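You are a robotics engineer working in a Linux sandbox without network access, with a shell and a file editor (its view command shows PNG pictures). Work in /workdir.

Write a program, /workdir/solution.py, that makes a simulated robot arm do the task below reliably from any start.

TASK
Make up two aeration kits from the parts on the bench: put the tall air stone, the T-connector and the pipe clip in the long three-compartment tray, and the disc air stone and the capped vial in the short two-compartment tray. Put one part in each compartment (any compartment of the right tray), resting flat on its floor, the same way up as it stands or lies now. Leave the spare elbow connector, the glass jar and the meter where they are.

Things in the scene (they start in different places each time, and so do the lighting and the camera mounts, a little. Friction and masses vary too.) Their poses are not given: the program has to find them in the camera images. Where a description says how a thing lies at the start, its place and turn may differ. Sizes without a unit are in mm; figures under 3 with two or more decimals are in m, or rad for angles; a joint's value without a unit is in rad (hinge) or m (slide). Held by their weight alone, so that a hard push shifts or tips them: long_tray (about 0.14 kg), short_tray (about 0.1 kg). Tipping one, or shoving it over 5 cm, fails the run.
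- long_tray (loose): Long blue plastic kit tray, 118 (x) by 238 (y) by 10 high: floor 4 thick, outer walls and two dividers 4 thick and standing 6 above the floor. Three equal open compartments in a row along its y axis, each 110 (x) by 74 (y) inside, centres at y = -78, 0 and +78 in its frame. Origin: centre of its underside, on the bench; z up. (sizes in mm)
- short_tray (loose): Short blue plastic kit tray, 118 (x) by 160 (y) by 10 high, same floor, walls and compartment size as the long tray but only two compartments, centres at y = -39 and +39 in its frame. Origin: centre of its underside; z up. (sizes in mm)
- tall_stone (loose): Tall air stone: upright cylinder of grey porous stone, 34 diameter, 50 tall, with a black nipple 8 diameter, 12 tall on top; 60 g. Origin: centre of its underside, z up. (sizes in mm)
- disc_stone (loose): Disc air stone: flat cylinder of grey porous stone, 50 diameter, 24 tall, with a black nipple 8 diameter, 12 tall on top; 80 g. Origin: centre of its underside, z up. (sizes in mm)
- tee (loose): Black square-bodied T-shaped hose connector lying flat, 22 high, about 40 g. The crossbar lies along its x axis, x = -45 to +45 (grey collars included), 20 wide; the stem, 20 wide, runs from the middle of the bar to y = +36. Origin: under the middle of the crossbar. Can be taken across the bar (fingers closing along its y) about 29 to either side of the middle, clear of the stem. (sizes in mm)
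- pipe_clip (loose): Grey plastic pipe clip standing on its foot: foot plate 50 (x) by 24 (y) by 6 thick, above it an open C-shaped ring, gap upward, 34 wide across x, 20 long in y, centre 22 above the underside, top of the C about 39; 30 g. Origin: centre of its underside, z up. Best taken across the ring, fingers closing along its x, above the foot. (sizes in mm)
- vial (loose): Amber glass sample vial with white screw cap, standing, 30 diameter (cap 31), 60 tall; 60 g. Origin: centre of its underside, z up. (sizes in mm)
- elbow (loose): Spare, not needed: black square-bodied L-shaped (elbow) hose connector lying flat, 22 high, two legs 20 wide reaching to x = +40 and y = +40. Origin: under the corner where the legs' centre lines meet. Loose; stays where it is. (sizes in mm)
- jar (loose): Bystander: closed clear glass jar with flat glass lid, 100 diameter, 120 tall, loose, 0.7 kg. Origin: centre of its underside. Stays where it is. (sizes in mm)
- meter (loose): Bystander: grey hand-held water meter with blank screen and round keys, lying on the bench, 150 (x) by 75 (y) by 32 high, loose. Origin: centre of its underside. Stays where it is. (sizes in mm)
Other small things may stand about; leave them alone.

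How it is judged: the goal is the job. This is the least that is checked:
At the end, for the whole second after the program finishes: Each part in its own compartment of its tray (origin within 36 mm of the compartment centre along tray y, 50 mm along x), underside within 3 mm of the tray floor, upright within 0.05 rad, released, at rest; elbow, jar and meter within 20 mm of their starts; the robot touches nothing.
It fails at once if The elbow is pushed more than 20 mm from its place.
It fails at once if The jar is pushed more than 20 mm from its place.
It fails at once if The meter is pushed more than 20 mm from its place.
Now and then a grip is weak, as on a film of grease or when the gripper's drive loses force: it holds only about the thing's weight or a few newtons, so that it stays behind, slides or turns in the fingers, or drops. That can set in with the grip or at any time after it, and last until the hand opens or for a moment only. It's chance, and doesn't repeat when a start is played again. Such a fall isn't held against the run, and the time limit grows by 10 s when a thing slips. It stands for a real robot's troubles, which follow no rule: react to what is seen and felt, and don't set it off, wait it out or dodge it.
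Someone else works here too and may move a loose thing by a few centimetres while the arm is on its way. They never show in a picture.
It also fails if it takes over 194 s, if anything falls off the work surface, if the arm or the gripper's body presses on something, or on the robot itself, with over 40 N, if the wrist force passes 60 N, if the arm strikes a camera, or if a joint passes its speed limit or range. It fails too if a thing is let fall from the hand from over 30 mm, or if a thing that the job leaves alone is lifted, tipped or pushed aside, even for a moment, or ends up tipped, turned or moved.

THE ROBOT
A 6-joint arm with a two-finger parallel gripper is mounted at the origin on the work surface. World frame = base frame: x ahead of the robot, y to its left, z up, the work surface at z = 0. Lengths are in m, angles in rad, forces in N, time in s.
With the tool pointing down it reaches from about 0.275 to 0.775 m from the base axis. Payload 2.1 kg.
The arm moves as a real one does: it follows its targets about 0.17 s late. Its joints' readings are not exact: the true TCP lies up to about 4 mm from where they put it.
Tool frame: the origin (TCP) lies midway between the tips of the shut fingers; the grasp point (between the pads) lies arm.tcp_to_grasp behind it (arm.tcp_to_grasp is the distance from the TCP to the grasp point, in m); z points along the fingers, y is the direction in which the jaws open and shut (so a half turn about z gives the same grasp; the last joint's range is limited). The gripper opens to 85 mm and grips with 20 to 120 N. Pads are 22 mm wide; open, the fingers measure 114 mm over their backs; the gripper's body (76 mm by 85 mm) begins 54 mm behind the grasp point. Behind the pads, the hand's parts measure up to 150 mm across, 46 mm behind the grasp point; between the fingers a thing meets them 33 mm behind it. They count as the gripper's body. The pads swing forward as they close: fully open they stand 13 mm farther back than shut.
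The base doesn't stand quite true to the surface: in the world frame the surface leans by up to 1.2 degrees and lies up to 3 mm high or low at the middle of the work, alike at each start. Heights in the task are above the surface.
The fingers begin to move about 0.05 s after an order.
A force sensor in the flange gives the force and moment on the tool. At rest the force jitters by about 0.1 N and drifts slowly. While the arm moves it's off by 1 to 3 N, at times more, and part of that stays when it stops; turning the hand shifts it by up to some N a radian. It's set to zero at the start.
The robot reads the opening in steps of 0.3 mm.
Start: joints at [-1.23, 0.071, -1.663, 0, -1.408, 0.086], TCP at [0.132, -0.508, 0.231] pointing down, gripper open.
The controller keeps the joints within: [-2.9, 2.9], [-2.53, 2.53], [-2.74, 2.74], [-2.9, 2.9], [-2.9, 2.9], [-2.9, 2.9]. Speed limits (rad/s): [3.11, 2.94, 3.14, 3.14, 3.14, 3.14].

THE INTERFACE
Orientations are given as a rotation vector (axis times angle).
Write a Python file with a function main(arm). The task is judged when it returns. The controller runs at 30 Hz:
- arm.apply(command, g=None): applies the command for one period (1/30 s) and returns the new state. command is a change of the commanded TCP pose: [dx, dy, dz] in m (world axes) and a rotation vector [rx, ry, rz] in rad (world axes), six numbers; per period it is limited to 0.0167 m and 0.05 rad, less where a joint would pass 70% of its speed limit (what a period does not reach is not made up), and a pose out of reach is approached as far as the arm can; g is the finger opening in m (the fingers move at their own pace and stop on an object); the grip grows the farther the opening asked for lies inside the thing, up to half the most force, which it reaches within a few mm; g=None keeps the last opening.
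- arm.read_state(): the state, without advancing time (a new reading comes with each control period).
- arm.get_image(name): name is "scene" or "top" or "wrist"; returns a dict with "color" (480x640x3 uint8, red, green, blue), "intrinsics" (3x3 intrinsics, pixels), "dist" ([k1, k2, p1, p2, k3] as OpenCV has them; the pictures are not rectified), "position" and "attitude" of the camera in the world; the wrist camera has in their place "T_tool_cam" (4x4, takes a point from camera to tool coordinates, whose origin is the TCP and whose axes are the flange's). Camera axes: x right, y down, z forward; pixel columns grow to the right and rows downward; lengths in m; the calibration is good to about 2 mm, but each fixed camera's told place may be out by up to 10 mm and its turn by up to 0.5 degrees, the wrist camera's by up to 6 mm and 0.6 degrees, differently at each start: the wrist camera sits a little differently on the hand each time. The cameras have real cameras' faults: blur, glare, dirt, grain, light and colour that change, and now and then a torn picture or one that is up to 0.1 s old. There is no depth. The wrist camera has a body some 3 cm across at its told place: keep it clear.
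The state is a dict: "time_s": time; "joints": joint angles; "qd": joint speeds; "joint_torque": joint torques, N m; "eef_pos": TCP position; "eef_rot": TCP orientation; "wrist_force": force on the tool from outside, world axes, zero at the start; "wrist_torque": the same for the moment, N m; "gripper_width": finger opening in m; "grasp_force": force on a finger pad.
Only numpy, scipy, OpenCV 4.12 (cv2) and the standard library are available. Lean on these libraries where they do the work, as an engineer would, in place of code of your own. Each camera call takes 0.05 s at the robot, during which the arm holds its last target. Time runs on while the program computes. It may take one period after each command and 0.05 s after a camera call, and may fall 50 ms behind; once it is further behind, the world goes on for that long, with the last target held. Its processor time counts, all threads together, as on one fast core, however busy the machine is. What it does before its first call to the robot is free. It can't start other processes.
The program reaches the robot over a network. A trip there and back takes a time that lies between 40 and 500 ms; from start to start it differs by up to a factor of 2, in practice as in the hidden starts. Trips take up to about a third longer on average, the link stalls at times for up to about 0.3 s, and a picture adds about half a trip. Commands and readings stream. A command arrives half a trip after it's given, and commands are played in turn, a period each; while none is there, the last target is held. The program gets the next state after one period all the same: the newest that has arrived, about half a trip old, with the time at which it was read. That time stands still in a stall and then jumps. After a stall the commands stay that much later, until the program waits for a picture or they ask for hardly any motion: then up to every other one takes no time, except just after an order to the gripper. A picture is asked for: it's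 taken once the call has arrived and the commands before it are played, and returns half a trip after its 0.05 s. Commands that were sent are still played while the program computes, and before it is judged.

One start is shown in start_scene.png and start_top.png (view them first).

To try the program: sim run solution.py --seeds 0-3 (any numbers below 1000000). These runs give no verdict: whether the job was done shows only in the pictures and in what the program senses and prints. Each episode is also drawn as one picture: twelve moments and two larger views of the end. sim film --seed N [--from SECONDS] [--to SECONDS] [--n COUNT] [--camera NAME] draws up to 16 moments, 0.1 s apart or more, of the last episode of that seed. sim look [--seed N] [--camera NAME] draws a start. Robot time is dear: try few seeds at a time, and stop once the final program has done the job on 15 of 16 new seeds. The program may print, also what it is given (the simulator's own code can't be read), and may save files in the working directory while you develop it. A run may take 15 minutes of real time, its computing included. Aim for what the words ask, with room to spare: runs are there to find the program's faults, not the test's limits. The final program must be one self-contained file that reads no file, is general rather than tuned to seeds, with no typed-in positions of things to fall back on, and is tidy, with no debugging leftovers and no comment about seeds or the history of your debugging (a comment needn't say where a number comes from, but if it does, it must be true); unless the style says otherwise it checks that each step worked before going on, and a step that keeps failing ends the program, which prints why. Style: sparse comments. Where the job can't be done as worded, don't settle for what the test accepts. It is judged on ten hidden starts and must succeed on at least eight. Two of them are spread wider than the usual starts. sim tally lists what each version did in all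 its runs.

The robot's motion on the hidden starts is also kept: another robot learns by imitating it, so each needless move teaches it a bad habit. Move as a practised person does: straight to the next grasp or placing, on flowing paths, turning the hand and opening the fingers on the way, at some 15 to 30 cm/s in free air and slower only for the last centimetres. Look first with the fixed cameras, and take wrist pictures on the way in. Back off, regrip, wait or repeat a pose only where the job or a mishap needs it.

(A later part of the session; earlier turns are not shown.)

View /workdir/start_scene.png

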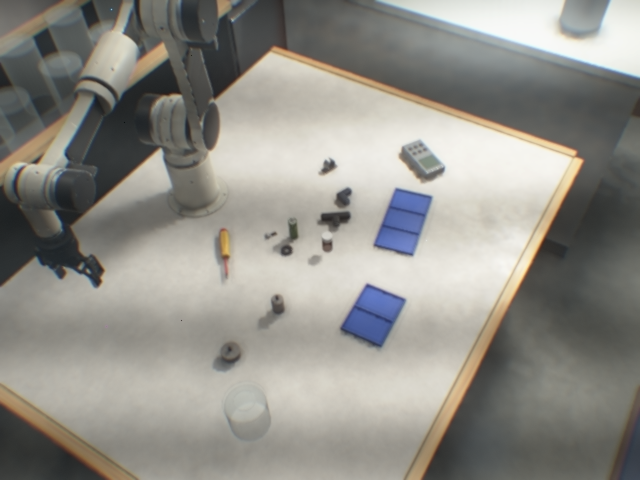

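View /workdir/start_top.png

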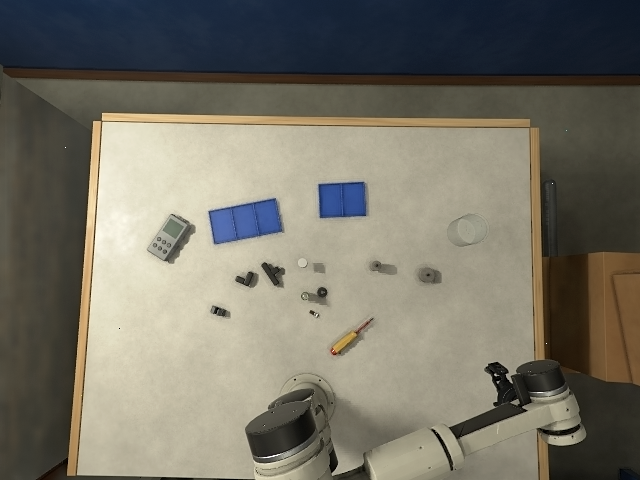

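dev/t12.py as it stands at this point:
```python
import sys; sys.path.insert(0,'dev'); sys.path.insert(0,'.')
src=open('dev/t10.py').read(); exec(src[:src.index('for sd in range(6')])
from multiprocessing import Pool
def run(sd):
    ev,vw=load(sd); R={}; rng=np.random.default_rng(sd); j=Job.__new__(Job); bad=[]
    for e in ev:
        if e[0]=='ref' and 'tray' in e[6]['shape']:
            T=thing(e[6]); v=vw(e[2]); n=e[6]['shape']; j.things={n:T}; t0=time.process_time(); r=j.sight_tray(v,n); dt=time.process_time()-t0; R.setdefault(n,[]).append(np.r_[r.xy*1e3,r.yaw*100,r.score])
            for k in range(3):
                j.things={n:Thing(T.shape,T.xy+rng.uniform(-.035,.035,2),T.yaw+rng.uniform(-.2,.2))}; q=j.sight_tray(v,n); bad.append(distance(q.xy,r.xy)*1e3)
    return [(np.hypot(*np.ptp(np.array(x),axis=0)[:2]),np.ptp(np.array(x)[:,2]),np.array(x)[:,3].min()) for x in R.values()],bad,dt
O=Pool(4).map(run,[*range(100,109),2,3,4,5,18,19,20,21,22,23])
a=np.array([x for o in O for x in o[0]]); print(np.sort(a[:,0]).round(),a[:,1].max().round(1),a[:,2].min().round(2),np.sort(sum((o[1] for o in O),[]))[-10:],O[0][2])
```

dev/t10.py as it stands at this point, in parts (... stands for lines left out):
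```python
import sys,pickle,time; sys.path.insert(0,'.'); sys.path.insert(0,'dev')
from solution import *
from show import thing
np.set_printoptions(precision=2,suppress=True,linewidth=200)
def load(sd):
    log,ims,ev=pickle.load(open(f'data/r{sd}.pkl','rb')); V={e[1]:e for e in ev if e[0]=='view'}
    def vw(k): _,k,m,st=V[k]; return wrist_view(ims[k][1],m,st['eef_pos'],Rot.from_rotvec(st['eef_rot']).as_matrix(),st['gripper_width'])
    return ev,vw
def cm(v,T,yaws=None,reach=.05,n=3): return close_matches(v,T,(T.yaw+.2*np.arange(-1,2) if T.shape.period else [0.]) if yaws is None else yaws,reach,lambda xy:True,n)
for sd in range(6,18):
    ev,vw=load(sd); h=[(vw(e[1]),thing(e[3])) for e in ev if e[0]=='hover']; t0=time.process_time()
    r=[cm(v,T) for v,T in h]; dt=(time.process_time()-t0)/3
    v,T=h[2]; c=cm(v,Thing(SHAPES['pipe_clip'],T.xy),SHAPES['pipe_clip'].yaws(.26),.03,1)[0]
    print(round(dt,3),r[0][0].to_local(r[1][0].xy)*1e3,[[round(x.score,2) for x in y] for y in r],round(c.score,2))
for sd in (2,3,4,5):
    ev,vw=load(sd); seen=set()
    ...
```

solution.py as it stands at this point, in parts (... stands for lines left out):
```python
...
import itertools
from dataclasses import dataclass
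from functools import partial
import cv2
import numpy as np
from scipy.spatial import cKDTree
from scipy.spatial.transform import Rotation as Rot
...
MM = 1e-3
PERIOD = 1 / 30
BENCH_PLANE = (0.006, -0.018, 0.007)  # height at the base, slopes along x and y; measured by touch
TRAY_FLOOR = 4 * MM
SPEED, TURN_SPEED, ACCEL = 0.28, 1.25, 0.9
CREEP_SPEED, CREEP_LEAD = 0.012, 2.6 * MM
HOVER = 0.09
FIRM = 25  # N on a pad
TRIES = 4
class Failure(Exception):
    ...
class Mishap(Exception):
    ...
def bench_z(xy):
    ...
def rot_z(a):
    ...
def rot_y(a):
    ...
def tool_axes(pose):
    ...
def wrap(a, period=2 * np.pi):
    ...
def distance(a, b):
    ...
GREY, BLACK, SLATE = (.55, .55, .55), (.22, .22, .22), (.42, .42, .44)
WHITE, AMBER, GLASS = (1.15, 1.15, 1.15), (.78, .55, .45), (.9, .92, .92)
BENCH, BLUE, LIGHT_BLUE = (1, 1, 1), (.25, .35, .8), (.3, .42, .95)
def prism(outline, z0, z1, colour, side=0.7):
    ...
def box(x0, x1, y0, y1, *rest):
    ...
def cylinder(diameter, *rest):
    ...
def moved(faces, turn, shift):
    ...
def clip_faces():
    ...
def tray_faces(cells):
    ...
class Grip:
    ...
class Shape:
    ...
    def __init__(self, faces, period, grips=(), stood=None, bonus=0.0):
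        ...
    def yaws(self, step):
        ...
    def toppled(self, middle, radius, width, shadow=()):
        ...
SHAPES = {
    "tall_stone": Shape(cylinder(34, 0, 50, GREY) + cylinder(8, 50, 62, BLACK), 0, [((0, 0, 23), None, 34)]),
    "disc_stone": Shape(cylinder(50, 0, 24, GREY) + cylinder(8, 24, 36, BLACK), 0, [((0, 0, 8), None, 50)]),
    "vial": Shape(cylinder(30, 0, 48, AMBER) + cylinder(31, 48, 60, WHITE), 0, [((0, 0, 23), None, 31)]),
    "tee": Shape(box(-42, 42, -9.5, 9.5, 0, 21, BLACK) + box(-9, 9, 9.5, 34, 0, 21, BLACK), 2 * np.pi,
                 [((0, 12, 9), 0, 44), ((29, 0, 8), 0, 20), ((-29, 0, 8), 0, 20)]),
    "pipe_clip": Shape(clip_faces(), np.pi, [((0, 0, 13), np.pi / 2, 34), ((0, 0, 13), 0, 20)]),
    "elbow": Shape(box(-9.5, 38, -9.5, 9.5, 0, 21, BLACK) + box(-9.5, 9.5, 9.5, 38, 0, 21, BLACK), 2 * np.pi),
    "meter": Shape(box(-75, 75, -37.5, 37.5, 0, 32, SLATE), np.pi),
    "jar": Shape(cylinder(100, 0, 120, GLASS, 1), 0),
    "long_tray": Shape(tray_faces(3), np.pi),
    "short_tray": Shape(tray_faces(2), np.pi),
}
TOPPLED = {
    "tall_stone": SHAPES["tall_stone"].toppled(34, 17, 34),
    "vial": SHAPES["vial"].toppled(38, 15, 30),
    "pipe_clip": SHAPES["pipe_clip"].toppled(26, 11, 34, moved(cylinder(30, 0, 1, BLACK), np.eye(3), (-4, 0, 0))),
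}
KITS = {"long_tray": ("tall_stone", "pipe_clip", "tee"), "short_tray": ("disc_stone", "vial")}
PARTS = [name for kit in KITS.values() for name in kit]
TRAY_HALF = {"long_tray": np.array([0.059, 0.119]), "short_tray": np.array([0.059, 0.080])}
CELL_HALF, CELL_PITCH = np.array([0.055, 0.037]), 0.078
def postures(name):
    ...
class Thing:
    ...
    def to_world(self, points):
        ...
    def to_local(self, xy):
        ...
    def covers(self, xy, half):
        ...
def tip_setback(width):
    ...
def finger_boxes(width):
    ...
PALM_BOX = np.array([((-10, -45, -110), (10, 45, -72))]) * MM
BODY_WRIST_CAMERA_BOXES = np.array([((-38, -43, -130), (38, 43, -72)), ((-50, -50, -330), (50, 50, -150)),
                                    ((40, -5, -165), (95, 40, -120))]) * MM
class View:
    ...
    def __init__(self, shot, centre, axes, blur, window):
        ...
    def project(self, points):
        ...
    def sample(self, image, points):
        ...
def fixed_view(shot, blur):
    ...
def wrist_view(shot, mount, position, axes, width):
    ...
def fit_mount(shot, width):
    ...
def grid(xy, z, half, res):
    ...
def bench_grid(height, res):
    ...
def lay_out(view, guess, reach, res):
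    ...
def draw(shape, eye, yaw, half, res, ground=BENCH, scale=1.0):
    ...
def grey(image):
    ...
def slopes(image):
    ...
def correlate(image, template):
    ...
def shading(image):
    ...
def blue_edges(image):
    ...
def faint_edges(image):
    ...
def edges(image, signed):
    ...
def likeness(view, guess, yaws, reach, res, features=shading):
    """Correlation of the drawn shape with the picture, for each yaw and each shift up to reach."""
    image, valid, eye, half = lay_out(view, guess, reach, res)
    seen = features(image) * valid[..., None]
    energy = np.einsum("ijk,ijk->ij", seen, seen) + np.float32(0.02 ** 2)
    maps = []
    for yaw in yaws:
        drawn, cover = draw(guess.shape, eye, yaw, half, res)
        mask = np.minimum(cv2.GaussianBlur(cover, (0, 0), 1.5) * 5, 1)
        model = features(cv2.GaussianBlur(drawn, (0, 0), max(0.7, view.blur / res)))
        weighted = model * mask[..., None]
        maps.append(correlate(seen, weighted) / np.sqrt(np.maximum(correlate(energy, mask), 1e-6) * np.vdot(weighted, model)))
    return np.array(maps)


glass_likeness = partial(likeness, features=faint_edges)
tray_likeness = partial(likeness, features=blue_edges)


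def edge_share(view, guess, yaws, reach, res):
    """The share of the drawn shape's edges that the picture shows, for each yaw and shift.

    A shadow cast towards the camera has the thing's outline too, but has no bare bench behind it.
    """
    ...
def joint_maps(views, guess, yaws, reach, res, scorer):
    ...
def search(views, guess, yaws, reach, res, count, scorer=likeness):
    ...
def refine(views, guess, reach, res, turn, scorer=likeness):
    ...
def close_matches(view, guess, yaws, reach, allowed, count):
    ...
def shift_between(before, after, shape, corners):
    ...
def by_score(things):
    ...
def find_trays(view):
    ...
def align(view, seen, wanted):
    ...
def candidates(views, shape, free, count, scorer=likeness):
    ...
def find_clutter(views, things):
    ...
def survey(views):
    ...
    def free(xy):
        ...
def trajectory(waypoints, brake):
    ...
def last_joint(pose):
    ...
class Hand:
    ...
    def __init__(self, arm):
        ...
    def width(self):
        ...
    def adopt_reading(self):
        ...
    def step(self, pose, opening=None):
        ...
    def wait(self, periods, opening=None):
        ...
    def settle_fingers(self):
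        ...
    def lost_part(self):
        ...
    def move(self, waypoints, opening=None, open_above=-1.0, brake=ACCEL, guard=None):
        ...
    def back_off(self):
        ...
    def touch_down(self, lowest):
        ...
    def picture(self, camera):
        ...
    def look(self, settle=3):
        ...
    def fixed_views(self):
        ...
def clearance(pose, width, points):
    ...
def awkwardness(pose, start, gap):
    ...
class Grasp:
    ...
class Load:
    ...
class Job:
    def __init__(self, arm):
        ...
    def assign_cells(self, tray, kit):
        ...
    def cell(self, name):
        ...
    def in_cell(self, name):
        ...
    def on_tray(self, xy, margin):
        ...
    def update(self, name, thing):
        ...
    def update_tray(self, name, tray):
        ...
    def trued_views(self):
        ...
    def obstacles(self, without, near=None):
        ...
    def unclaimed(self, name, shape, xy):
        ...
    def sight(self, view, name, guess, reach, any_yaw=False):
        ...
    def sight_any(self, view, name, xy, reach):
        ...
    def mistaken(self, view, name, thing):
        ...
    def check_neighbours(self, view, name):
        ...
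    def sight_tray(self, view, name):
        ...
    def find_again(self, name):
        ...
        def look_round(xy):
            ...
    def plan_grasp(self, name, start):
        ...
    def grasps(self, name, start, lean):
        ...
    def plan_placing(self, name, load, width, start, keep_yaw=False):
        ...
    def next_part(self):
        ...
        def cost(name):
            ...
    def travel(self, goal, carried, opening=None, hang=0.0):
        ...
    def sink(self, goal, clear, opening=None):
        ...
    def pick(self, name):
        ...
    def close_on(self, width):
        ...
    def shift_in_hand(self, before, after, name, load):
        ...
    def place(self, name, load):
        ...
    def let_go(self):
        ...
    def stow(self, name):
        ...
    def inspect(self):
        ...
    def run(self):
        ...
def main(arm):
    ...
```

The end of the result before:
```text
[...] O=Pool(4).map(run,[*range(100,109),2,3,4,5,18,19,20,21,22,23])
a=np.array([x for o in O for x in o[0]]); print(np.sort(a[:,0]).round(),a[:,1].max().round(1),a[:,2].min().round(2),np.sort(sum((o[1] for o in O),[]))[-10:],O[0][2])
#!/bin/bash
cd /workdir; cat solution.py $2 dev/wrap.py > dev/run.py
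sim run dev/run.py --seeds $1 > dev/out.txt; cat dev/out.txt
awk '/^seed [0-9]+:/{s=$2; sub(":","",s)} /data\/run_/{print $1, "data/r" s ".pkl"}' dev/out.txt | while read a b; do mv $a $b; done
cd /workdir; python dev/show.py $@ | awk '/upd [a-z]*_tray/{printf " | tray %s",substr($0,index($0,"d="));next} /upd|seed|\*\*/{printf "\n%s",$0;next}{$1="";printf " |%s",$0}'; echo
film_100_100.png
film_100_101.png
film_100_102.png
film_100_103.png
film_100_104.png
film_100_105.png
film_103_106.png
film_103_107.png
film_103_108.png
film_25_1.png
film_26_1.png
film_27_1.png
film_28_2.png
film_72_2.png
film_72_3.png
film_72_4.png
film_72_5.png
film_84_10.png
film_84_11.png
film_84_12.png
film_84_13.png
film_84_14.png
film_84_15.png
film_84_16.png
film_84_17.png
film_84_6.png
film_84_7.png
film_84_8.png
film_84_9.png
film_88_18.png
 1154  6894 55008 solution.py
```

```bash
cd /workdir && sed -n 600,1154p solution.py
```

```bash
cd /workdir && cat >> dev/t12.py <<'E'
for sd,o in zip([*range(100,109),2,3,4,5,18,19,20,21,22,23],O): print(sd,[np.round(x,2).tolist() for x in o[0]],round(max(o[1]),1))
E
python dev/t12.py
```

```text
    times = np.r_[0, np.cumsum(2 * ds / (speed[1:] + speed[:-1]))]
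    ticks = np.linspace(0, times[-1], 1 + int(np.ceil(times[-1] / PERIOD)))[1:]
    k = np.clip(np.searchsorted(times, ticks) - 1, 0, len(s) - 2)
    dt = ticks - times[k]
    reached = s[k] + dt * (speed[k] + (speed[k + 1] - speed[k]) * dt / (2 * np.diff(times)[k]))
    return np.array([np.interp(reached, s, column) for column in path.T]).T / scale


def last_joint(pose):
    return np.arctan2(pose[1], pose[0]) + 0.1 - pose[3]


class Hand:
    """The arm, commanded by absolute hand poses."""

    def __init__(self, arm):
        self.arm, self.state = arm, arm.read_state()
        self.pose = np.zeros(5)
        self.pose[3] = self.state["joints"][0] - self.state["joints"][5]
        self.adopt_reading()
        self.mount, self.mount_fit = None, -1
        self.held_width = None

    @property
    def width(self):
        return self.state["gripper_width"]

    def adopt_reading(self):
        self.axes = Rot.from_rotvec(self.state["eef_rot"]).as_matrix()
        yaw = self.pose[3] + wrap(np.arctan2(self.axes[1, 0], self.axes[0, 0]) - self.pose[3])
        self.pose = np.r_[self.state["eef_pos"], yaw, -np.arcsin(self.axes[2, 0])]

    def step(self, pose, opening=None):
        axes = tool_axes(pose)
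        turn = Rot.from_matrix(axes @ self.axes.T).as_rotvec()
        self.state = self.arm.apply(np.r_[pose[:3] - self.pose[:3], turn], opening)
        self.pose, self.axes = np.array(pose), axes

    def wait(self, periods, opening=None):
        for _ in range(periods):
            self.step(self.pose, opening)

    def settle_fingers(self):
        readings = {}
        for _ in range(45):
            readings[self.state["time_s"]] = self.width
            if len(readings) > 3 and np.ptp(list(readings.values())[-4:]) < 0.4 * MM:
                return
            if self.state["grasp_force"] >= FIRM:
                return
            self.wait(1)

    def lost_part(self):
        return self.held_width is not None and self.width < self.held_width - 7 * MM

    def move(self, waypoints, opening=None, open_above=-1.0, brake=ACCEL, guard=None):
        """Follow the waypoints, setting the opening once high enough. Stops on a drop or a bump."""
        force = self.state["wrist_force"]
        for pose in trajectory([self.pose, *waypoints], brake):
            before = self.pose
            self.step(pose, opening if self.state["eef_pos"][2] > open_above else None)
            if self.lost_part():
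                for share in np.linspace(1, 0, 6):
                    self.step(self.pose + share * (pose - before))
                raise Mishap("it slipped out of the fingers")
            if guard and self.state["wrist_force"][2] - force[2] > guard:
                self.back_off()
                raise Mishap("the hand met something on the way down")

    def back_off(self):
        z = self.state["eef_pos"][2]
        while self.pose[2] < z:
            self.step(np.r_[self.pose[:2], min(z, self.pose[2] + 15 * MM), self.pose[3:]])

    def touch_down(self, lowest):
        """Creep down until the held part meets something, and return the height there, or None.

        The target never leads the reading by much, which limits the force however late the readings are.
        """
        forces = []
        for _ in range(240):
            height = self.state["eef_pos"][2]
            forces.append(self.state["wrist_force"][2])
            if self.lost_part():
                raise Mishap("it slipped out of the fingers")
            if self.state["grasp_force"] < 2 * FIRM:  # a weak grip gives way at a small force
                met = len(forces) > 16 and np.mean(forces[-3:]) - np.median(forces[-14:-4]) > 1.3
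            else:
                met = forces[-1] - np.median(forces[-12:]) > 3.5
            if met:
                self.back_off()
                return height
            if self.pose[2] <= lowest:
                break
            drop = np.clip(self.pose[2] - height + CREEP_LEAD, 0, CREEP_SPEED * PERIOD)
            self.step(self.pose - [0, 0, drop, 0, 0])
        return None

    def picture(self, camera):
        shot = self.arm.get_image(camera)
        self.state = self.arm.read_state()
        return shot

    def look(self, settle=3):
        """A wrist view. It is taken a little before the reading that comes with it."""
        self.wait(settle)
        earlier = self.state["eef_pos"]
        shot = self.picture("wrist")
        if self.mount_fit < 0.65 and self.held_width is None and self.pose[2] > 0.07:
            mount, fit = fit_mount(shot, self.width)
            if fit > self.mount_fit:
                self.mount, self.mount_fit = mount, fit
        axes = Rot.from_rotvec(self.state["eef_rot"]).as_matrix()
        if np.linalg.norm(self.state["eef_pos"] - self.pose[:3]) > 10 * MM or abs(axes - self.axes).max() > 0.06:
            self.wait(12)
            self.adopt_reading()
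            return self.look(0)
        return wrist_view(shot, self.mount, 0.8 * self.state["eef_pos"] + 0.2 * earlier, axes, self.width)

    def fixed_views(self):
        return [fixed_view(self.picture("top"), 1.4 * MM), fixed_view(self.picture("scene"), 3.2 * MM)]


def clearance(pose, width, points):
    """The least distance from the hand to the points."""
    local = (points - pose[:3]) @ tool_axes(pose)
    boxes = np.vstack([finger_boxes(width), BODY_WRIST_CAMERA_BOXES])[:, :, None]
    outside = np.maximum(boxes[:, 0] - local, local - boxes[:, 1])
    gaps = np.linalg.norm(np.maximum(outside, 0), axis=2) + np.minimum(outside.max(2), 0)
    return gaps.min(initial=1.0)


def awkwardness(pose, start, gap):
    """The cost of a hand pose: turning, nearness to things and to the arm's limits."""
    wrist = np.hypot(*(pose[:3] - 0.28 * tool_axes(pose)[:, 2])[:2])
    joint = abs(last_joint(pose))
    return (abs(pose[3] - start[3]) + 0.25 * joint + 100 * max(0, joint - 2.6 + abs(pose[4]))
            + (max(0, 0.016 - gap) / 0.006) ** 2 + 100 * abs(pose[4]) * max(0, abs(wrist - 0.53) - 0.2))


# ---------------------------------------------------------------- the job

@dataclass
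class Grasp:
    grip: Grip
    pose: np.ndarray
    opening: float
    gap: float
    cost: float


@dataclass
class Load:
    """A held part: the TCP and the hand's turn in the frame of the upright part."""
    tcp: np.ndarray
    yaw: float
    tilt: float
    view: View
    righted: bool = False


class Job:
    def __init__(self, arm):
        self.hand = Hand(arm)
        self.hand.look(0)
        for _ in range(TRIES):
            views = self.hand.fixed_views()
            self.things = survey(views)
            if self.things:
                break
        else:
            raise Failure("the fixed cameras don't show both trays and all parts")
        self.clutter = find_clutter(views, self.things)
        self.cameras = [(v.centre, v.axes) for v in views]
        self.surveyed, self.offsets, self.correction = set(self.things), [], np.zeros(2)
        self.left, self.cells = list(PARTS), {}
        for tray, kit in KITS.items():
            self.assign_cells(tray, kit)

    # ------------------------------------------------ what is where

    def assign_cells(self, tray, kit):
        """Fill the tray in the kit's order or its reverse, which keeps the tall stone away from the tee."""
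        ys = CELL_PITCH * (np.arange(len(kit)) - (len(kit) - 1) / 2)
        parts = self.things[tray].to_local(np.array([self.things[n].xy for n in kit]))
        ys = min(ys, ys[::-1], key=lambda y: np.hypot(parts[:, 0], parts[:, 1] - y).sum())
        self.cells.update({name: (tray, y) for name, y in zip(kit, ys)})

    def cell(self, name):
        tray, y = self.cells[name]
        tray = self.things[tray]
        return Thing(SHAPES[name], tray.to_world(np.array([0, y, 0]))[:2], tray.yaw, lift=TRAY_FLOOR)

    def in_cell(self, name):
        """Whether the part is upright and well clear of the walls, for one leaning on a wall looks to be inside."""
        thing = self.things[name]
        points = self.cell(name).to_local(thing.to_world(thing.shape.points)[:, :2])
        middle, slack = (points.max(0) + points.min(0)) / 2, CELL_HALF - np.ptp(points, axis=0) / 2
        allowed = np.minimum(slack - 3 * MM, np.maximum(slack - 17 * MM, 7.5 * MM))
        return thing.shape is SHAPES[name] and (abs(middle) < allowed).all()

    def on_tray(self, xy, margin):
        return any(self.things[n].covers(xy, half + margin) for n, half in TRAY_HALF.items())

    def update(self, name, thing):
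        """Take a wrist sighting, and correct by it what only the fixed cameras have seen.

        A sighting that disagrees with the others is of a thing that has been moved.
        """
        offset = self.correction + thing.xy - self.things[name].xy
        if name in self.surveyed and np.hypot(*offset) < 0.025:
            self.offsets.append(offset)
            usual = min(self.offsets, key=lambda a: 0.1 * np.hypot(*a) + sum(distance(a, b) for b in self.offsets))
            change = (offset if distance(offset, usual) < 0.012 else usual) - self.correction
            for other in self.surveyed:
                self.things[other].xy = self.things[other].xy + change
            self.clutter[:, :2] += change
            self.correction = self.correction + change
        self.surveyed.discard(name)
        self.things[name] = thing

    def update_tray(self, name, tray):
        """Take a wrist sighting of a tray. The parts stowed in it go with it."""
        before = self.things[name]
        for part in set(KITS[name]) - set(self.left):
            thing = self.things[part]
            thing.xy = tray.to_world(np.r_[before.to_local(thing.xy), 0])[:2]
            thing.yaw += tray.yaw - before.yaw
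        self.update(name, tray)

    def trued_views(self):
        views = self.hand.fixed_views()
        for view, (centre, axes) in zip(views, self.cameras):
            view.centre, view.axes = centre + [*self.correction, 0], axes
        return views

    def obstacles(self, without, near=None):
        points = np.vstack([self.clutter] + [t.to_world(t.shape.cloud) for n, t in self.things.items() if n != without])
        return points if near is None else points[np.hypot(*(points[:, :2] - near[0]).T) < near[1]]

    def unclaimed(self, name, shape, xy):
        """Whether a part could be at xy. Lying clutter can look like a toppled part."""
        others = (t for n, t in self.things.items() if n != name and n not in KITS)
        return (all(distance(xy, t.xy) > 0.5 * t.shape.radius + 0.018 for t in others)
                and not (shape.stood and (np.hypot(*(self.clutter[:, :2] - xy).T) < 12 * MM).sum() > 10))

    def sight(self, view, name, guess, reach, any_yaw=False):
        """A part's pose in a wrist view, on the bench or in a tray, or None."""
        shape, margin = guess.shape, guess.shape.radius / 2
        yaws = shape.yaws(0.3) if any_yaw or not shape.period else guess.yaw + 0.2 * np.arange(-1, 2)
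        found = close_matches(view, Thing(shape, guess.xy), yaws, reach,
                              lambda xy: self.unclaimed(name, shape, xy) and not self.on_tray(xy, -margin), 3)
        if self.on_tray(guess.xy, reach if any_yaw else margin):
            found += close_matches(view, Thing(shape, guess.xy, lift=TRAY_FLOOR), yaws, reach,
                                   lambda xy: self.unclaimed(name, shape, xy) and self.on_tray(xy, margin), 3)
        found = by_score(t for t in found if t.score > (0.5 if shape.stood and t.lift else 0.38))
        if found and self.offsets and not any_yaw:
            found = [t for t in found if t.score > 0.88 * found[0].score and distance(t.xy, guess.xy) < 7 * MM] + found
        return found[0] if found else None

    def sight_any(self, view, name, xy, reach):
        """A part near xy, upright or on its side, or None."""
        found = [self.sight(view, name, Thing(shape, xy), reach, any_yaw=True) for shape in postures(name)]
        return next(iter(by_score(filter(None, found))), None)

    def mistaken(self, view, name, thing):
        """Whether a doubtful sighting is rather of another thing. If so, the two trade places."""
        if thing.score > 0.56 or thing.lift:
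            return False
        for other in [n for n in self.left + ["elbow"] if n != name]:
            shape = SHAPES[other]
            rival = close_matches(view, Thing(shape, thing.xy), shape.yaws(0.4), 0.024, lambda xy: True, 1)[0]
            if rival.score > thing.score + 0.12:
                self.things[name] = Thing(SHAPES[name], self.things[other].xy)
                self.things[other] = rival
                self.surveyed -= {name, other}
                return True
        return False

    def check_neighbours(self, view, name):
        """Take a closer look at the things next to the part, which may have been moved."""
        for other in self.left + ["elbow"]:
            before = self.things[other]
            if other != name and distance(before.xy, self.things[name].xy) < 0.125:
                seen = self.sight(view, other, before, 0.04)
                if seen and seen.score > 0.5:
                    self.things[other] = seen
                    self.surveyed.discard(other)

    def sight_tray(self, view, name):
        tray = self.things[name]
        rough = search([view], tray, tray.yaw + 0.12 * np.arange(-2, 3), 0.055, 4 * MM, 1, tray_likeness)[0]
        found = refine([view], rough, 6 * MM, 2 * MM, 0.03, tray_likeness)
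        return found if found.score > 0.25 else None

    def find_again(self, name):
        """Look for a part that isn't where it should be: from above, then with the fixed cameras."""
        hand, last = self.hand, self.things[name].xy

        def look_round(xy):
            yaw = hand.pose[3] + last_joint([*xy, 0, hand.pose[3]])
            yaw = np.clip(hand.pose[3], yaw - 2.4, yaw + 2.4)
            spot = xy - 0.03 * rot_z(yaw)[:2, 0]
            spot *= np.clip(np.hypot(*spot), 0.3, 0.72) / np.hypot(*spot)
            self.travel(np.r_[spot, bench_z(xy) + 0.15, yaw, 0], None, 0.085)
            view = hand.look(5)
            thing = self.sight_any(view, name, xy, 0.035)
            if not thing or thing.score < 0.56:
                thing = self.sight_any(view, name, xy, 0.12)
            if not thing or self.mistaken(view, name, thing):
                return None
            for tray, half in TRAY_HALF.items():
                if self.things[tray].covers(thing.xy, half) and (seen := self.sight_tray(view, tray)):
                    self.update_tray(tray, seen)
            return thing

        found = look_round(last)
        if not found:
            side = -1.0 if last[1] > 0 else 1.0
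            self.travel(np.r_[0.2, 0.4 * side, 0.22, side, 0], None)
            hand.wait(6)
            views = self.trued_views()
            likely = by_score(t for shape in postures(name)
                              for t in candidates(views, shape, partial(self.unclaimed, name, shape), 4))
            found = next(filter(None, (look_round(t.xy) for t in likely[:3])), None)
        if not found:
            raise Failure(f"the {name} can't be found in a pose from which it can be taken")
        self.surveyed.discard(name)
        self.things[name] = found
        self.clutter = self.clutter[np.hypot(*(self.clutter[:, :2] - found.xy).T) > found.shape.radius + 0.01]

    # ------------------------------------------------ planning

    def plan_grasp(self, name, start):
        """The handiest grasp. The hand leans for a toppled part, and to keep away from a close neighbour."""
        thing = self.things[name]
        best = min(self.grasps(name, start, 0.0), key=lambda g: g.cost)
        if best.gap < 8 * MM and not thing.shape.stood:
            best = min([best, *self.grasps(name, start, 0.3), *self.grasps(name, start, -0.3)], key=lambda g: g.cost)
        return best

    def grasps(self, name, start, lean):
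        thing = self.things[name]
        shape = thing.shape
        points = self.obstacles(name, (thing.xy, 0.3 if shape.stood else 0.17 if lean else 0.13))
        for rank, grip in enumerate(shape.grips):
            if grip.yaw is None:
                yaws = start[3] + np.arange(-8, 9) * np.pi / 12
            else:
                yaws = start[3] + wrap(thing.yaw + grip.yaw - start[3], np.pi) + np.pi * np.arange(-1, 2)
            for yaw, spare in itertools.product(yaws, (26 * MM, 16 * MM)):
                tilt = np.pi / 4 * np.cos(yaw - thing.yaw) if shape.stood else lean
                pose = np.r_[thing.to_world(grip.tips + [0, 0, 8 * MM * abs(lean) + thing.lift / 2]), yaw, tilt]
                pose[:3] += tool_axes(pose)[:, 2] * tip_setback(grip.width)
                gap = min(clearance(pose, grip.width + spare, points), clearance(pose, grip.width, points))
                cost = awkwardness(pose, start, gap) + 3 * bool(rank) + 2 * bool(lean) + (spare < 20 * MM)
                yield Grasp(grip, pose, grip.width + spare, gap, cost)

    def plan_placing(self, name, load, width, start, keep_yaw=False):
        """The hand pose that stands the part in the middle of its compartment, and the part's pose there."""
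        goal = self.cell(name)
        points = self.obstacles(name, (goal.xy, 0.3 if load.tilt else 0.14))
        step = np.pi if name == "tee" else np.pi / 2 if name == "pipe_clip" else np.pi / 12
        nearest = start[3] + wrap(goal.yaw + load.yaw - start[3], step)
        middle = np.r_[(goal.shape.points.min(0) + goal.shape.points.max(0))[:2] / 2, 0]
        inward = np.clip(np.hypot(*goal.xy) - 0.745, 0, max(0, CELL_HALF[0] - goal.shape.radius - 21 * MM))
        goal.xy = goal.xy - inward * rot_z(goal.yaw)[:2, 0] * np.sign(rot_z(goal.yaw)[:2, 0] @ goal.xy)
        options = []
        for yaw in [nearest] if keep_yaw else nearest + np.arange(-np.pi, np.pi + 0.01, step):
            part = Thing(goal.shape, goal.xy - (rot_z(yaw - load.yaw) @ middle)[:2], yaw - load.yaw, lift=goal.lift)
            pose = np.r_[part.to_world(load.tcp), yaw, load.tilt]
            options.append((awkwardness(pose, start, clearance(pose, width + 12 * MM, points)), pose, part))
        return min(options, key=lambda o: o[0])[1:]

    def next_part(self):
        """The nearest part, a stray on a tray first. Those hemmed in wait, as does the tee for a trued survey."""
        def cost(name):
            grasp = self.plan_grasp(name, self.hand.pose)
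            return (distance(self.hand.pose, grasp.pose) + 0.05 * grasp.cost + (grasp.gap < 0)
                    + 0.3 * (name == "tee" and not self.offsets) - 0.5 * self.on_tray(self.things[name].xy, 0))
        return min(self.left, key=cost)

    # ------------------------------------------------ acting

    def travel(self, goal, carried, opening=None, hang=0.0):
        """Rise, cross over whatever stands on the way, and sink to the goal."""
        start = self.hand.pose
        line = np.linspace(start, goal, 30)
        nearest = line[np.hypot(line[:, 0], line[:, 1]).argmin()].copy()
        via = []
        if np.hypot(*nearest[:2]) < min(0.32, np.hypot(*start[:2]) - 0.01, np.hypot(*goal[:2]) - 0.01):
            nearest[:2] *= 0.35 / np.hypot(*nearest[:2])
            via, line = [nearest], np.vstack([np.linspace(start, nearest, 15), np.linspace(nearest, goal, 15)])
        points = self.obstacles(carried)
        aside = cKDTree(line[:, :2]).query(points[:, :2])[0]
        body = SHAPES[carried].radius if carried else 0.04
        tops = np.r_[points[aside < body + 0.055, 2] + hang, points[aside < 0.11, 2] - 0.035]
        level = bench_z(line[len(line) // 2]) + (0.06 + hang if carried else HOVER + 0.015)
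        level = max(level, tops.max(initial=0) + 0.03, goal[2] + 0.015)
        if distance(start, goal) < 0.03 and start[2] > goal[2] - 0.03:
            waypoints = [goal]
        else:
            rise = [np.r_[start[:2], level, start[3:]]] if start[2] < level else []
            waypoints = rise + [np.r_[p[:2], max(level, p[2]), p[3:]] for p in via + [goal]] + [goal]
        self.hand.move(waypoints, opening, open_above=bench_z(start) + 0.065)

    def sink(self, goal, clear, opening=None):
        """Line up over the goal while still above the height clear, then go straight down."""
        start = self.hand.pose
        offset = distance(start, goal) + 0.04 * abs(start[3] - goal[3])
        knee = start[2] - 0.3 * (start[2] - clear) if offset > 4 * MM else (start[2] + clear) / 2
        waypoints = [np.r_[goal[:2], z, goal[3:]] for z in (knee, clear) if goal[2] < z <= start[2]]
        self.hand.move(waypoints + [goal], opening, brake=0.35, guard=10)

    def pick(self, name):
        hand = self.hand
        grasp = self.plan_grasp(name, hand.pose)
        for _ in range(TRIES):
            before = self.things[name]
            if not 0.26 < np.hypot(*grasp.pose[:2]) < 0.78:
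                raise Failure(f"the {name} is out of reach")
            hover = np.r_[grasp.pose[:2], bench_z(before.xy) + HOVER, grasp.pose[3:]]
            self.travel(hover, None, grasp.opening)
            view = hand.look()
            thing = self.sight(view, name, before, 0.05)
            if not thing or thing.score < 0.45:
                view = hand.look(0)
                thing = self.sight_any(view, name, before.xy, 0.07)
            if not thing or self.mistaken(view, name, thing):
                thing = None
                self.find_again(name)
            else:
                self.update(name, thing)
                self.check_neighbours(view, name)
            grasp = self.plan_grasp(name, hand.pose)
            if thing and distance(hover, grasp.pose) < 0.04 and abs(grasp.pose - hover)[3:].max() < 0.6:
                break
        else:
            raise Mishap("it can't be made out for sure")
        if grasp.gap < 0:
            raise Mishap("there is no room for the fingers")
        self.sink(grasp.pose, bench_z(thing.xy) + thing.shape.height + 5 * MM, grasp.opening)
        hand.wait(2)
        view = self.close_on(grasp.grip.width)
        tcp = np.r_[thing.to_local(grasp.pose[:2]), grasp.pose[2] - bench_z(thing.xy) - thing.lift]
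        yaw, tilt = grasp.pose[3] - thing.yaw, grasp.pose[4]
        if thing.shape.stood:
            turn, shift = thing.shape.stood
            return Load((tcp - shift) @ turn, yaw - np.pi / 2, -tilt, view, righted=True)
        return Load(tcp, yaw, tilt, view)

    def close_on(self, width):
        """Grip, anew if the grip feels weak. Returns a view of the part in the fingers."""
        hand = self.hand
        for _ in range(TRIES):
            hand.wait(7, max(0.0, width - 16 * MM))
            view = hand.look(0)
            if hand.state["grasp_force"] < FIRM:
                hand.settle_fingers()
                view = hand.look(0)
            if abs(hand.width - width) > 6 * MM:
                raise Mishap(f"the fingers closed to {hand.width / MM:.0f} mm, not {width / MM:.0f} mm")
            if hand.state["grasp_force"] >= FIRM:
                hand.held_width = hand.width
                return view
            self.let_go()
        raise Mishap("the grip stays weak")

    def shift_in_hand(self, before, after, name, load):
        """How far the part has slid down in the hand between two views, or None if it looks quite different."""
        points = (SHAPES[name].points - load.tcp) @ rot_z(self.hand.pose[3] - load.yaw).T + self.hand.state["eef_pos"]
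        corners = after.project(points)
        shift, score = shift_between(before, after, SHAPES[name], corners)
        return shift * MM / (after.project(points - [0, 0, MM]) - corners)[:, 1].mean() if score > 0.37 else None

    def place(self, name, load):
        """Stand the part in its compartment. Returns whether that went as expected."""
        hand, tray = self.hand, self.cells[name][0]
        pose, part = self.plan_placing(name, load, hand.held_width, hand.pose)
        for _ in range(TRIES):
            hover = pose + [0, 0, 0.042, 0, 0]
            self.travel(hover, name, hang=0.045 if load.righted else load.tcp[2])
            view = hand.look()
            seen = self.sight_tray(view, tray)
            if seen:
                self.update_tray(tray, seen)
            pose, part = self.plan_placing(name, load, hand.held_width, hand.pose, keep_yaw=True)
            if seen and distance(hover, pose) < 0.025:
                break
        else:
            raise Failure(f"the {tray} can't be made out")
        slid = self.shift_in_hand(load.view, view, name, load)
        steady = slid is not None and abs(slid) < 6 * MM
        doubt = 7 * MM * load.righted
        early = doubt + 1.3 * max(slid, 0) if steady else 0.028
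        self.sink(pose + [0, 0, 4 * MM + early, 0, 0], pose[2] + 0.02)
        touch = hand.touch_down(pose[2] - 5.5 * MM - doubt)
        self.things[name] = part
        self.let_go()
        settled = self.shift_in_hand(view, hand.look(0), name, load)
        on_floor = touch is not None and touch - pose[2] < 4.5 * MM + early
        return steady and on_floor and settled is not None and abs(settled) < 0.011 and not load.righted

    def let_go(self):
        hand = self.hand
        opening = min(0.085, hand.width + 13 * MM)
        hand.held_width = None
        hand.wait(5, opening)

    def stow(self, name):
        """One attempt at a part. Returns what went wrong, or None."""
        trouble = "it isn't standing in its compartment"
        try:
            if self.place(name, self.pick(name)):
                return None
        except Mishap as mishap:
            trouble = str(mishap)
            if self.hand.held_width is not None:
                self.things[name].xy = self.hand.state["eef_pos"][:2].copy()
            self.let_go()
        self.find_again(name)
        return None if self.in_cell(name) else trouble

    def inspect(self):
        """Draw the hand back and return the parts that aren't in their compartments."""
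        hand = self.hand
        hand.move([np.r_[hand.pose[:2], max(hand.pose[2], 0.14), hand.pose[3:]]])
        views = [hand.look(5), *self.trued_views()]
        for name in PARTS:
            if not any(refine([view], self.things[name], 0.016, res, 0, edge_share).score > 0.32
                       for view, res in zip(views, (1.5 * MM, 2.5 * MM, 2.5 * MM))):
                self.find_again(name)
        return [name for name in PARTS if not self.in_cell(name)]

    def run(self):
        attempts = dict.fromkeys(PARTS, 0)
        while self.left:
            name = self.next_part()
            attempts[name] += 1
            trouble = self.stow(name)
            if trouble:
                print(f"{name}: {trouble}")
            else:
                self.left.remove(name)
            self.left = self.left or self.inspect()
            if name in self.left and attempts[name] >= TRIES:
                raise Failure(f"the {name} can't be stowed: {trouble or 'it does not stay in its compartment'}")


def main(arm):
    try:
        Job(arm).run()
        print("Both kits are made up.")
    except Failure as failure:
        print(f"Stopped: {failure}.")
```

```text
[ 0.  0.  0.  0.  1.  2.  2.  2.  2.  2.  2.  2.  3.  3.  3.  4.  4.  4.  5.  5.  5.  6.  6.  6.  6.  7.  7.  7.  7.  8.  8.  9.  9. 17.] 3.6 0.39 [ 1.19  1.22  1.3   1.35  1.4   1.43  1.79  2.06  2.15 11.75] 0.0840016079999999
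100 [[6.81, 0.46, 0.42], [1.6, 0.75, 0.55]] 1.0
101 [[2.21, 0.2, 0.51], [6.46, 0.77, 0.42]] 1.8
102 [[1.87, 0.97, 0.4], [5.84, 0.64, 0.55]] 0.9
103 [[1.16, 0.82, 0.5], [9.39, 1.04, 0.4]] 0.9
104 [[4.35, 0.63, 0.39], [7.71, 0.96, 0.41]] 0.8
105 [[3.06, 0.13, 0.46], [6.74, 0.89, 0.43]] 0.8
106 [[2.74, 0.5, 0.4], [17.12, 1.35, 0.41]] 11.7
107 [[6.18, 3.6, 0.41], [2.48, 0.76, 0.44]] 2.2
108 [[3.93, 1.01, 0.44], [1.51, 1.29, 0.43]] 1.0
2 [[9.16, 0.78, 0.43], [4.92, 2.58, 0.47]] 1.2
3 [[7.27, 2.89, 0.45], [2.13, 0.79, 0.47]] 0.6
4 [[3.61, 0.11, 0.4], [6.98, 1.21, 0.44]] 1.0
5 [[3.07, 1.49, 0.41], [7.87, 1.66, 0.46]] 1.4
18 [[4.97, 0.81, 0.57], [2.46, 0.44, 0.59]] 0.5
19 [[0.0, 0.0, 0.68]] 0.1
20 [[0.0, 0.0, 0.47]] 2.1
21 [[0.0, 0.0, 0.53]] 0.2
22 [[0.0, 0.0, 0.57]] 0.4
23 [[5.33, 1.64, 0.44], [6.07, 1.39, 0.47]] 1.1
```

```bash
cd /workdir && cat > dev/t13.py <<'E'
import sys; sys.path.insert(0,'dev'); sys.path.insert(0,'.')
src=open('dev/t10.py').read(); exec(src[:src.index('for sd in range(6')])
ev,vw=load(106); j=Job.__new__(Job); ims=[]
for e in ev:
    if e[0]=='ref' and 'tray' in e[6]['shape']:
        T=thing(e[6]); v=vw(e[2]); n=e[6]['shape']; j.things={n:T}; r=j.sight_tray(v,n)
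        print(n,e[2],(T.xy*1e3).round(),(r.xy*1e3).round(),round(r.yaw,3),round(r.score,2),v.centre.round(3))
        im=v.raw.copy()
        for t,c in ((T,(255,0,0)),(r,(0,255,0))):
            p=v.project(t.to_world(t.shape.points))
            for a,b in t.shape.spans:
                if np.ptp(t.shape.points[a:b,2])==0 and t.shape.points[a,2]>.009: cv2.polylines(im,[np.rint(p[a:b]).astype('i4')],True,c,1)
        ims.append(im)
while len(ims)%3: ims.append(ims[0]*0)
cv2.imwrite('pics/t13.png',np.vstack([np.hstack(ims[i:i+3]) for i in range(0,len(ims),3)])[...,::-1])
E
python dev/t13.py
```

View /workdir/pics/t13.png

```text
short_tray 5 [ 674. -207.] [ 676. -203.] -0.117 0.4 [ 0.66 -0.32  0.18]
short_tray 9 [ 675. -205.] [ 679. -203.] -0.122 0.57 [ 0.68 -0.24  0.2 ]
long_tray 13 [622. 164.] [624. 171.] 0.006 0.45 [0.6  0.09 0.19]
long_tray 17 [625. 154.] [627. 157.] -0.008 0.51 [0.6  0.17 0.2 ]
long_tray 21 [625. 166.] [626. 165.] -0.003 0.41 [0.7  0.06 0.19]
long_tray 28 [627. 170.] [626. 174.] 0.0 0.41 [0.7  0.23 0.2 ]
```

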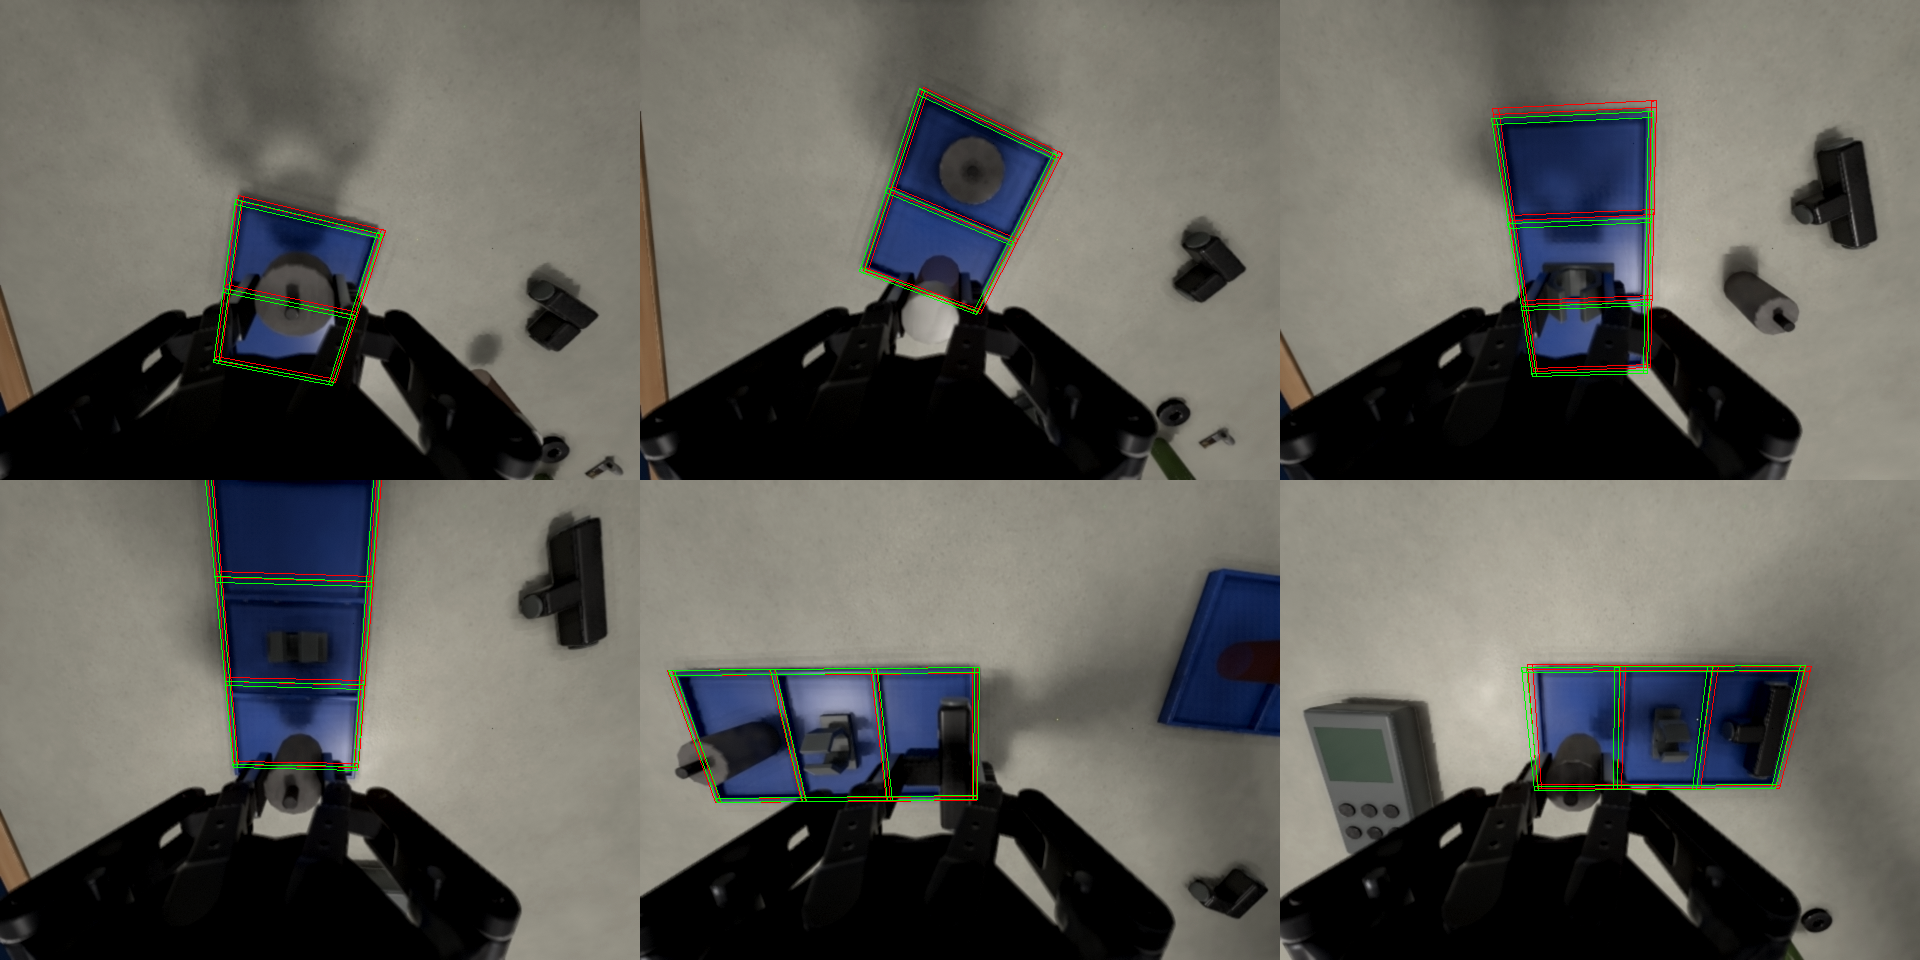

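```bash
cd /workdir && cat > dev/t14.py <<'E'
import sys; sys.path.insert(0,'dev'); sys.path.insert(0,'.')
src=open('dev/t10.py').read(); exec(src[:src.index('for sd in range(6')])
np.set_printoptions(linewidth=200,precision=2,suppress=True)
ev,vw=load(106)
for e in ev:
    if e[0]=='ref' and 'long_tray' in e[6]['shape']:
        T=thing(e[6]); v=vw(e[2]); T.xy=np.array([.626,.170])
        m=tray_likeness(v,T,[-.01,0,.01],.024,.002).max(0).max(0); print(e[2],m)
        if e[2]==17: cv2.imwrite('pics/t13.png',cv2.resize(np.clip(v.raw[:320,180:420].astype(int)*2,0,255).astype('u1'),None,fx=3,fy=3)[...,::-1])
E
python dev/t14.py
```

View /workdir/pics/t13.png

```text
13 [0.29 0.29 0.3  0.3  0.3  0.3  0.3  0.3  0.3  0.32 0.36 0.41 0.45 0.45 0.41 0.36 0.3  0.27 0.28 0.29 0.3  0.29 0.29 0.29 0.28]
17 [0.5  0.5  0.5  0.51 0.51 0.51 0.51 0.51 0.5  0.5  0.5  0.52 0.51 0.5  0.49 0.5  0.5  0.48 0.46 0.47 0.47 0.48 0.48 0.48 0.48]
21 [0.29 0.28 0.27 0.28 0.29 0.31 0.34 0.37 0.4  0.41 0.4  0.37 0.32 0.29 0.28 0.28 0.29 0.29 0.3  0.29 0.29 0.28 0.28 0.29 0.31]
28 [0.32 0.32 0.33 0.33 0.32 0.3  0.31 0.35 0.39 0.4  0.39 0.39 0.39 0.41 0.44 0.42 0.37 0.31 0.28 0.29 0.3  0.31 0.31 0.32 0.33]
```

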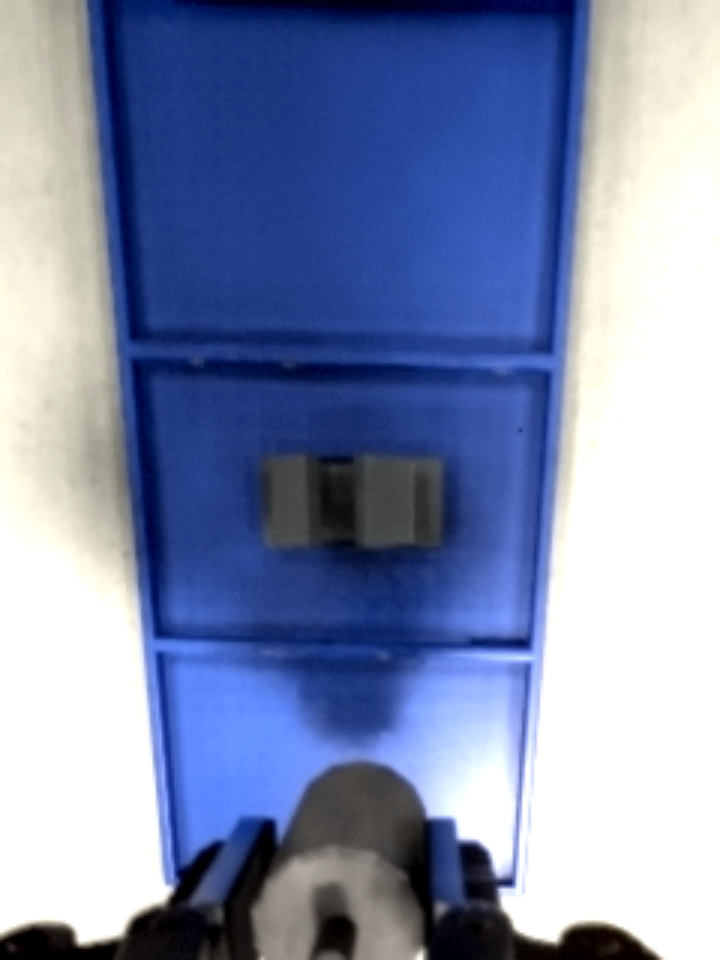

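```bash
cd /workdir && cat > dev/t15.py <<'E'
import sys; sys.path.insert(0,'dev'); sys.path.insert(0,'.')
src=open('dev/t10.py').read(); exec(src[:src.index('for sd in range(6')])
from multiprocessing import Pool
np.set_printoptions(linewidth=220,precision=2,suppress=True)
def mk(w,eps,p,hp):
    def f(image):
        gx, gy = slopes(np.maximum(image[..., 2] - image[..., 0], 0) / (image[..., 2] + 0.1))
        gain = 1 / np.sqrt(np.sqrt(gx * gx + gy * gy + 0.03 ** 2))
        l=np.log(image[...,2]+0.05)
        if hp: l=l-cv2.GaussianBlur(l,(0,0),hp)
        hx,hy=slopes(l); g=w*(hx*hx+hy*hy+eps**2)**-p
        return cv2.merge([gx*gain,gy*gain,hx*g,hy*g])
    return f
def ridge(w,eps):
    def f(image):
        gx, gy = slopes(np.maximum(image[..., 2] - image[..., 0], 0) / (image[..., 2] + 0.1))
        gain = 1 / np.sqrt(np.sqrt(gx * gx + gy * gy + 0.03 ** 2))
        b=image[...,2]; th=cv2.morphologyEx(b,cv2.MORPH_TOPHAT,np.ones((5,5),'u1'))/(b+.05)
        th=np.tanh(th/eps)*np.clip((b-image[...,0])/(b+.1)/.25,0,1); th=th-cv2.GaussianBlur(th,(0,0),2.5)
        return cv2.merge([gx*gain,gy*gain,w*th])
    return f
V={'old':blue_edges,'a':mk(.5,.02,.4,0),'b':mk(.3,.015,.5,0),'c':mk(.3,.015,.5,2.5),'d':mk(.5,.015,.5,2.5),'r1':ridge(.5,.1),'r2':ridge(1,.1),'r3':ridge(1,.2)}
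def run(sd):
    ev,vw=load(sd); out=[]
    for e in ev:
        if e[0]=='ref' and 'tray' in e[6]['shape']:
            T=thing(e[6]); v=vw(e[2]); j=Job.__new__(Job); j.things={e[6]['shape']:T}; T=j.sight_tray(v,e[6]['shape'])
            if sd==106 and e[2]==17: T.xy=np.array([.626,.170])
            row=[]
            for k,f in V.items():
                m=likeness(v,T,[T.yaw],.05,.002,f)[0]; x,y=np.mgrid[-25:26,-25:26]*2; d=np.hypot(x,y)
                i=np.unravel_index(np.where(d<8,m,-1).argmax(),m.shape)
                row.append((m[i],m[i]-m[np.hypot(x-x[i],y-y[i])>9].max(),d[i]))
            out.append(row)
    return out
O=np.array(sum(Pool(4).map(run,[*range(100,109),2,3,4,5,18,19,20,21,22,23]),[]))
for n,k in enumerate(V): print(k,'min',O[:,n,0].min().round(2),'margins',np.sort(O[:,n,1])[:8],np.median(O[:,n,1]).round(2),'d',O[:,n,2].mean().round(1))
E
python dev/t15.py
```

```text
old min 0.39 margins [0.   0.02 0.03 0.04 0.06 0.07 0.08 0.09] 0.15 d 0.0
a min 0.26 margins [0.02 0.03 0.05 0.06 0.06 0.07 0.07 0.07] 0.11 d 1.2
b min 0.26 margins [0.02 0.03 0.04 0.05 0.05 0.05 0.06 0.06] 0.1 d 1.3
c min 0.23 margins [-0.03  0.04  0.04  0.04  0.04  0.05  0.05  0.05] 0.1 d 1.2
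d min 0.18 margins [-0.04  0.01  0.01  0.03  0.03  0.03  0.03  0.03] 0.08 d 1.6
r1 min 0.37 margins [0.   0.01 0.02 0.02 0.02 0.03 0.03 0.04] 0.13 d 0.7
r2 min 0.31 margins [0.02 0.03 0.03 0.04 0.04 0.05 0.05 0.05] 0.13 d 1.3
r3 min 0.34 margins [0.02 0.03 0.03 0.04 0.04 0.04 0.04 0.05] 0.13 d 1.1
```

```bash
cd /workdir && python - <<'E'
s=open('solution.py').read()
def rep(a,b):
    global s
    assert s.count(a)==1,a
    s=s.replace(a,b)
rep('''        maps.append(correlate(seen, weighted) / np.sqrt(np.maximum(correlate(energy, mask), 1e-6) * np.vdot(weighted, model)))
''','''        norm = np.sqrt(np.maximum(correlate(energy, mask), 1e-6) * np.vdot(weighted, model))
        maps.append(correlate(seen, weighted) / norm)
''')
rep('''tray_likeness = partial(likeness, features=blue_edges)
''','''

def tray_likeness(view, guess, yaws, reach, res):
    """Likeness with a slight pull towards the guess, which holds a tray whose ends are out of sight."""
    maps = likeness(view, guess, yaws, reach, res, blue_edges)
    shift = res * np.hypot(*(np.indices(maps.shape[1:]) - maps.shape[1] // 2))
    return maps - 0.06 * np.minimum(shift / 0.015, 1)
''')
open('solution.py','w').write(s)
E
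cat > dev/t16.py <<'E'
import sys; sys.path.insert(0,'dev'); sys.path.insert(0,'.')
src=open('dev/t10.py').read(); exec(src[:src.index('for sd in range(6')])
from multiprocessing import Pool
def run(sd):
    ev,vw=load(sd); R={}; rng=np.random.default_rng(sd); j=Job.__new__(Job); bad=[]; j.things={}
    for e in ev:
        if e[0]=='ref' and 'tray' in e[6]['shape']:
            v=vw(e[2]); n=e[6]['shape']; j.things.setdefault(n,thing(e[6])); r=j.sight_tray(v,n); R.setdefault(n,[]).append(np.r_[r.xy*1e3,r.score])
            for k in range(4):
                j.things[n]=Thing(r.shape,r.xy+rng.uniform(-.035,.035,2),r.yaw+rng.uniform(-.2,.2)); q=j.sight_tray(v,n); bad.append((round(distance(q.xy,r.xy)*1e3),sd,e[2]))
            j.things[n]=r
    return [(np.hypot(*np.ptp(np.array(x),axis=0)[:2]),np.array(x)[:,2].min()) for x in R.values()],bad
O=Pool(4).map(run,[*range(100,109),2,3,4,5,18,19,20,21,22,23])
a=np.array([x for o in O for x in o[0]]); b=sum((o[1] for o in O),[]); print(np.sort(a[:,0]).round(),a[:,1].min().round(2),len(b),sorted(b)[-14:])
E
python dev/t16.py; awk 'length>120' solution.py; python -m pyflakes solution.py 2>&1 | head -5
```

```text
[0. 0. 0. 0. 1. 1. 1. 1. 2. 2. 2. 2. 3. 3. 3. 4. 4. 4. 4. 5. 5. 5. 5. 5. 6. 6. 6. 6. 7. 7. 7. 7. 8. 9.] 0.38 320 [(2, 20, 11), (2, 101, 9), (2, 101, 9), (2, 102, 5), (2, 103, 21), (2, 103, 21), (2, 105, 13), (2, 107, 9), (2, 107, 9), (2, 107, 9), (15, 106, 17), (17, 106, 17), (17, 106, 17), (30, 100, 20)]
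```

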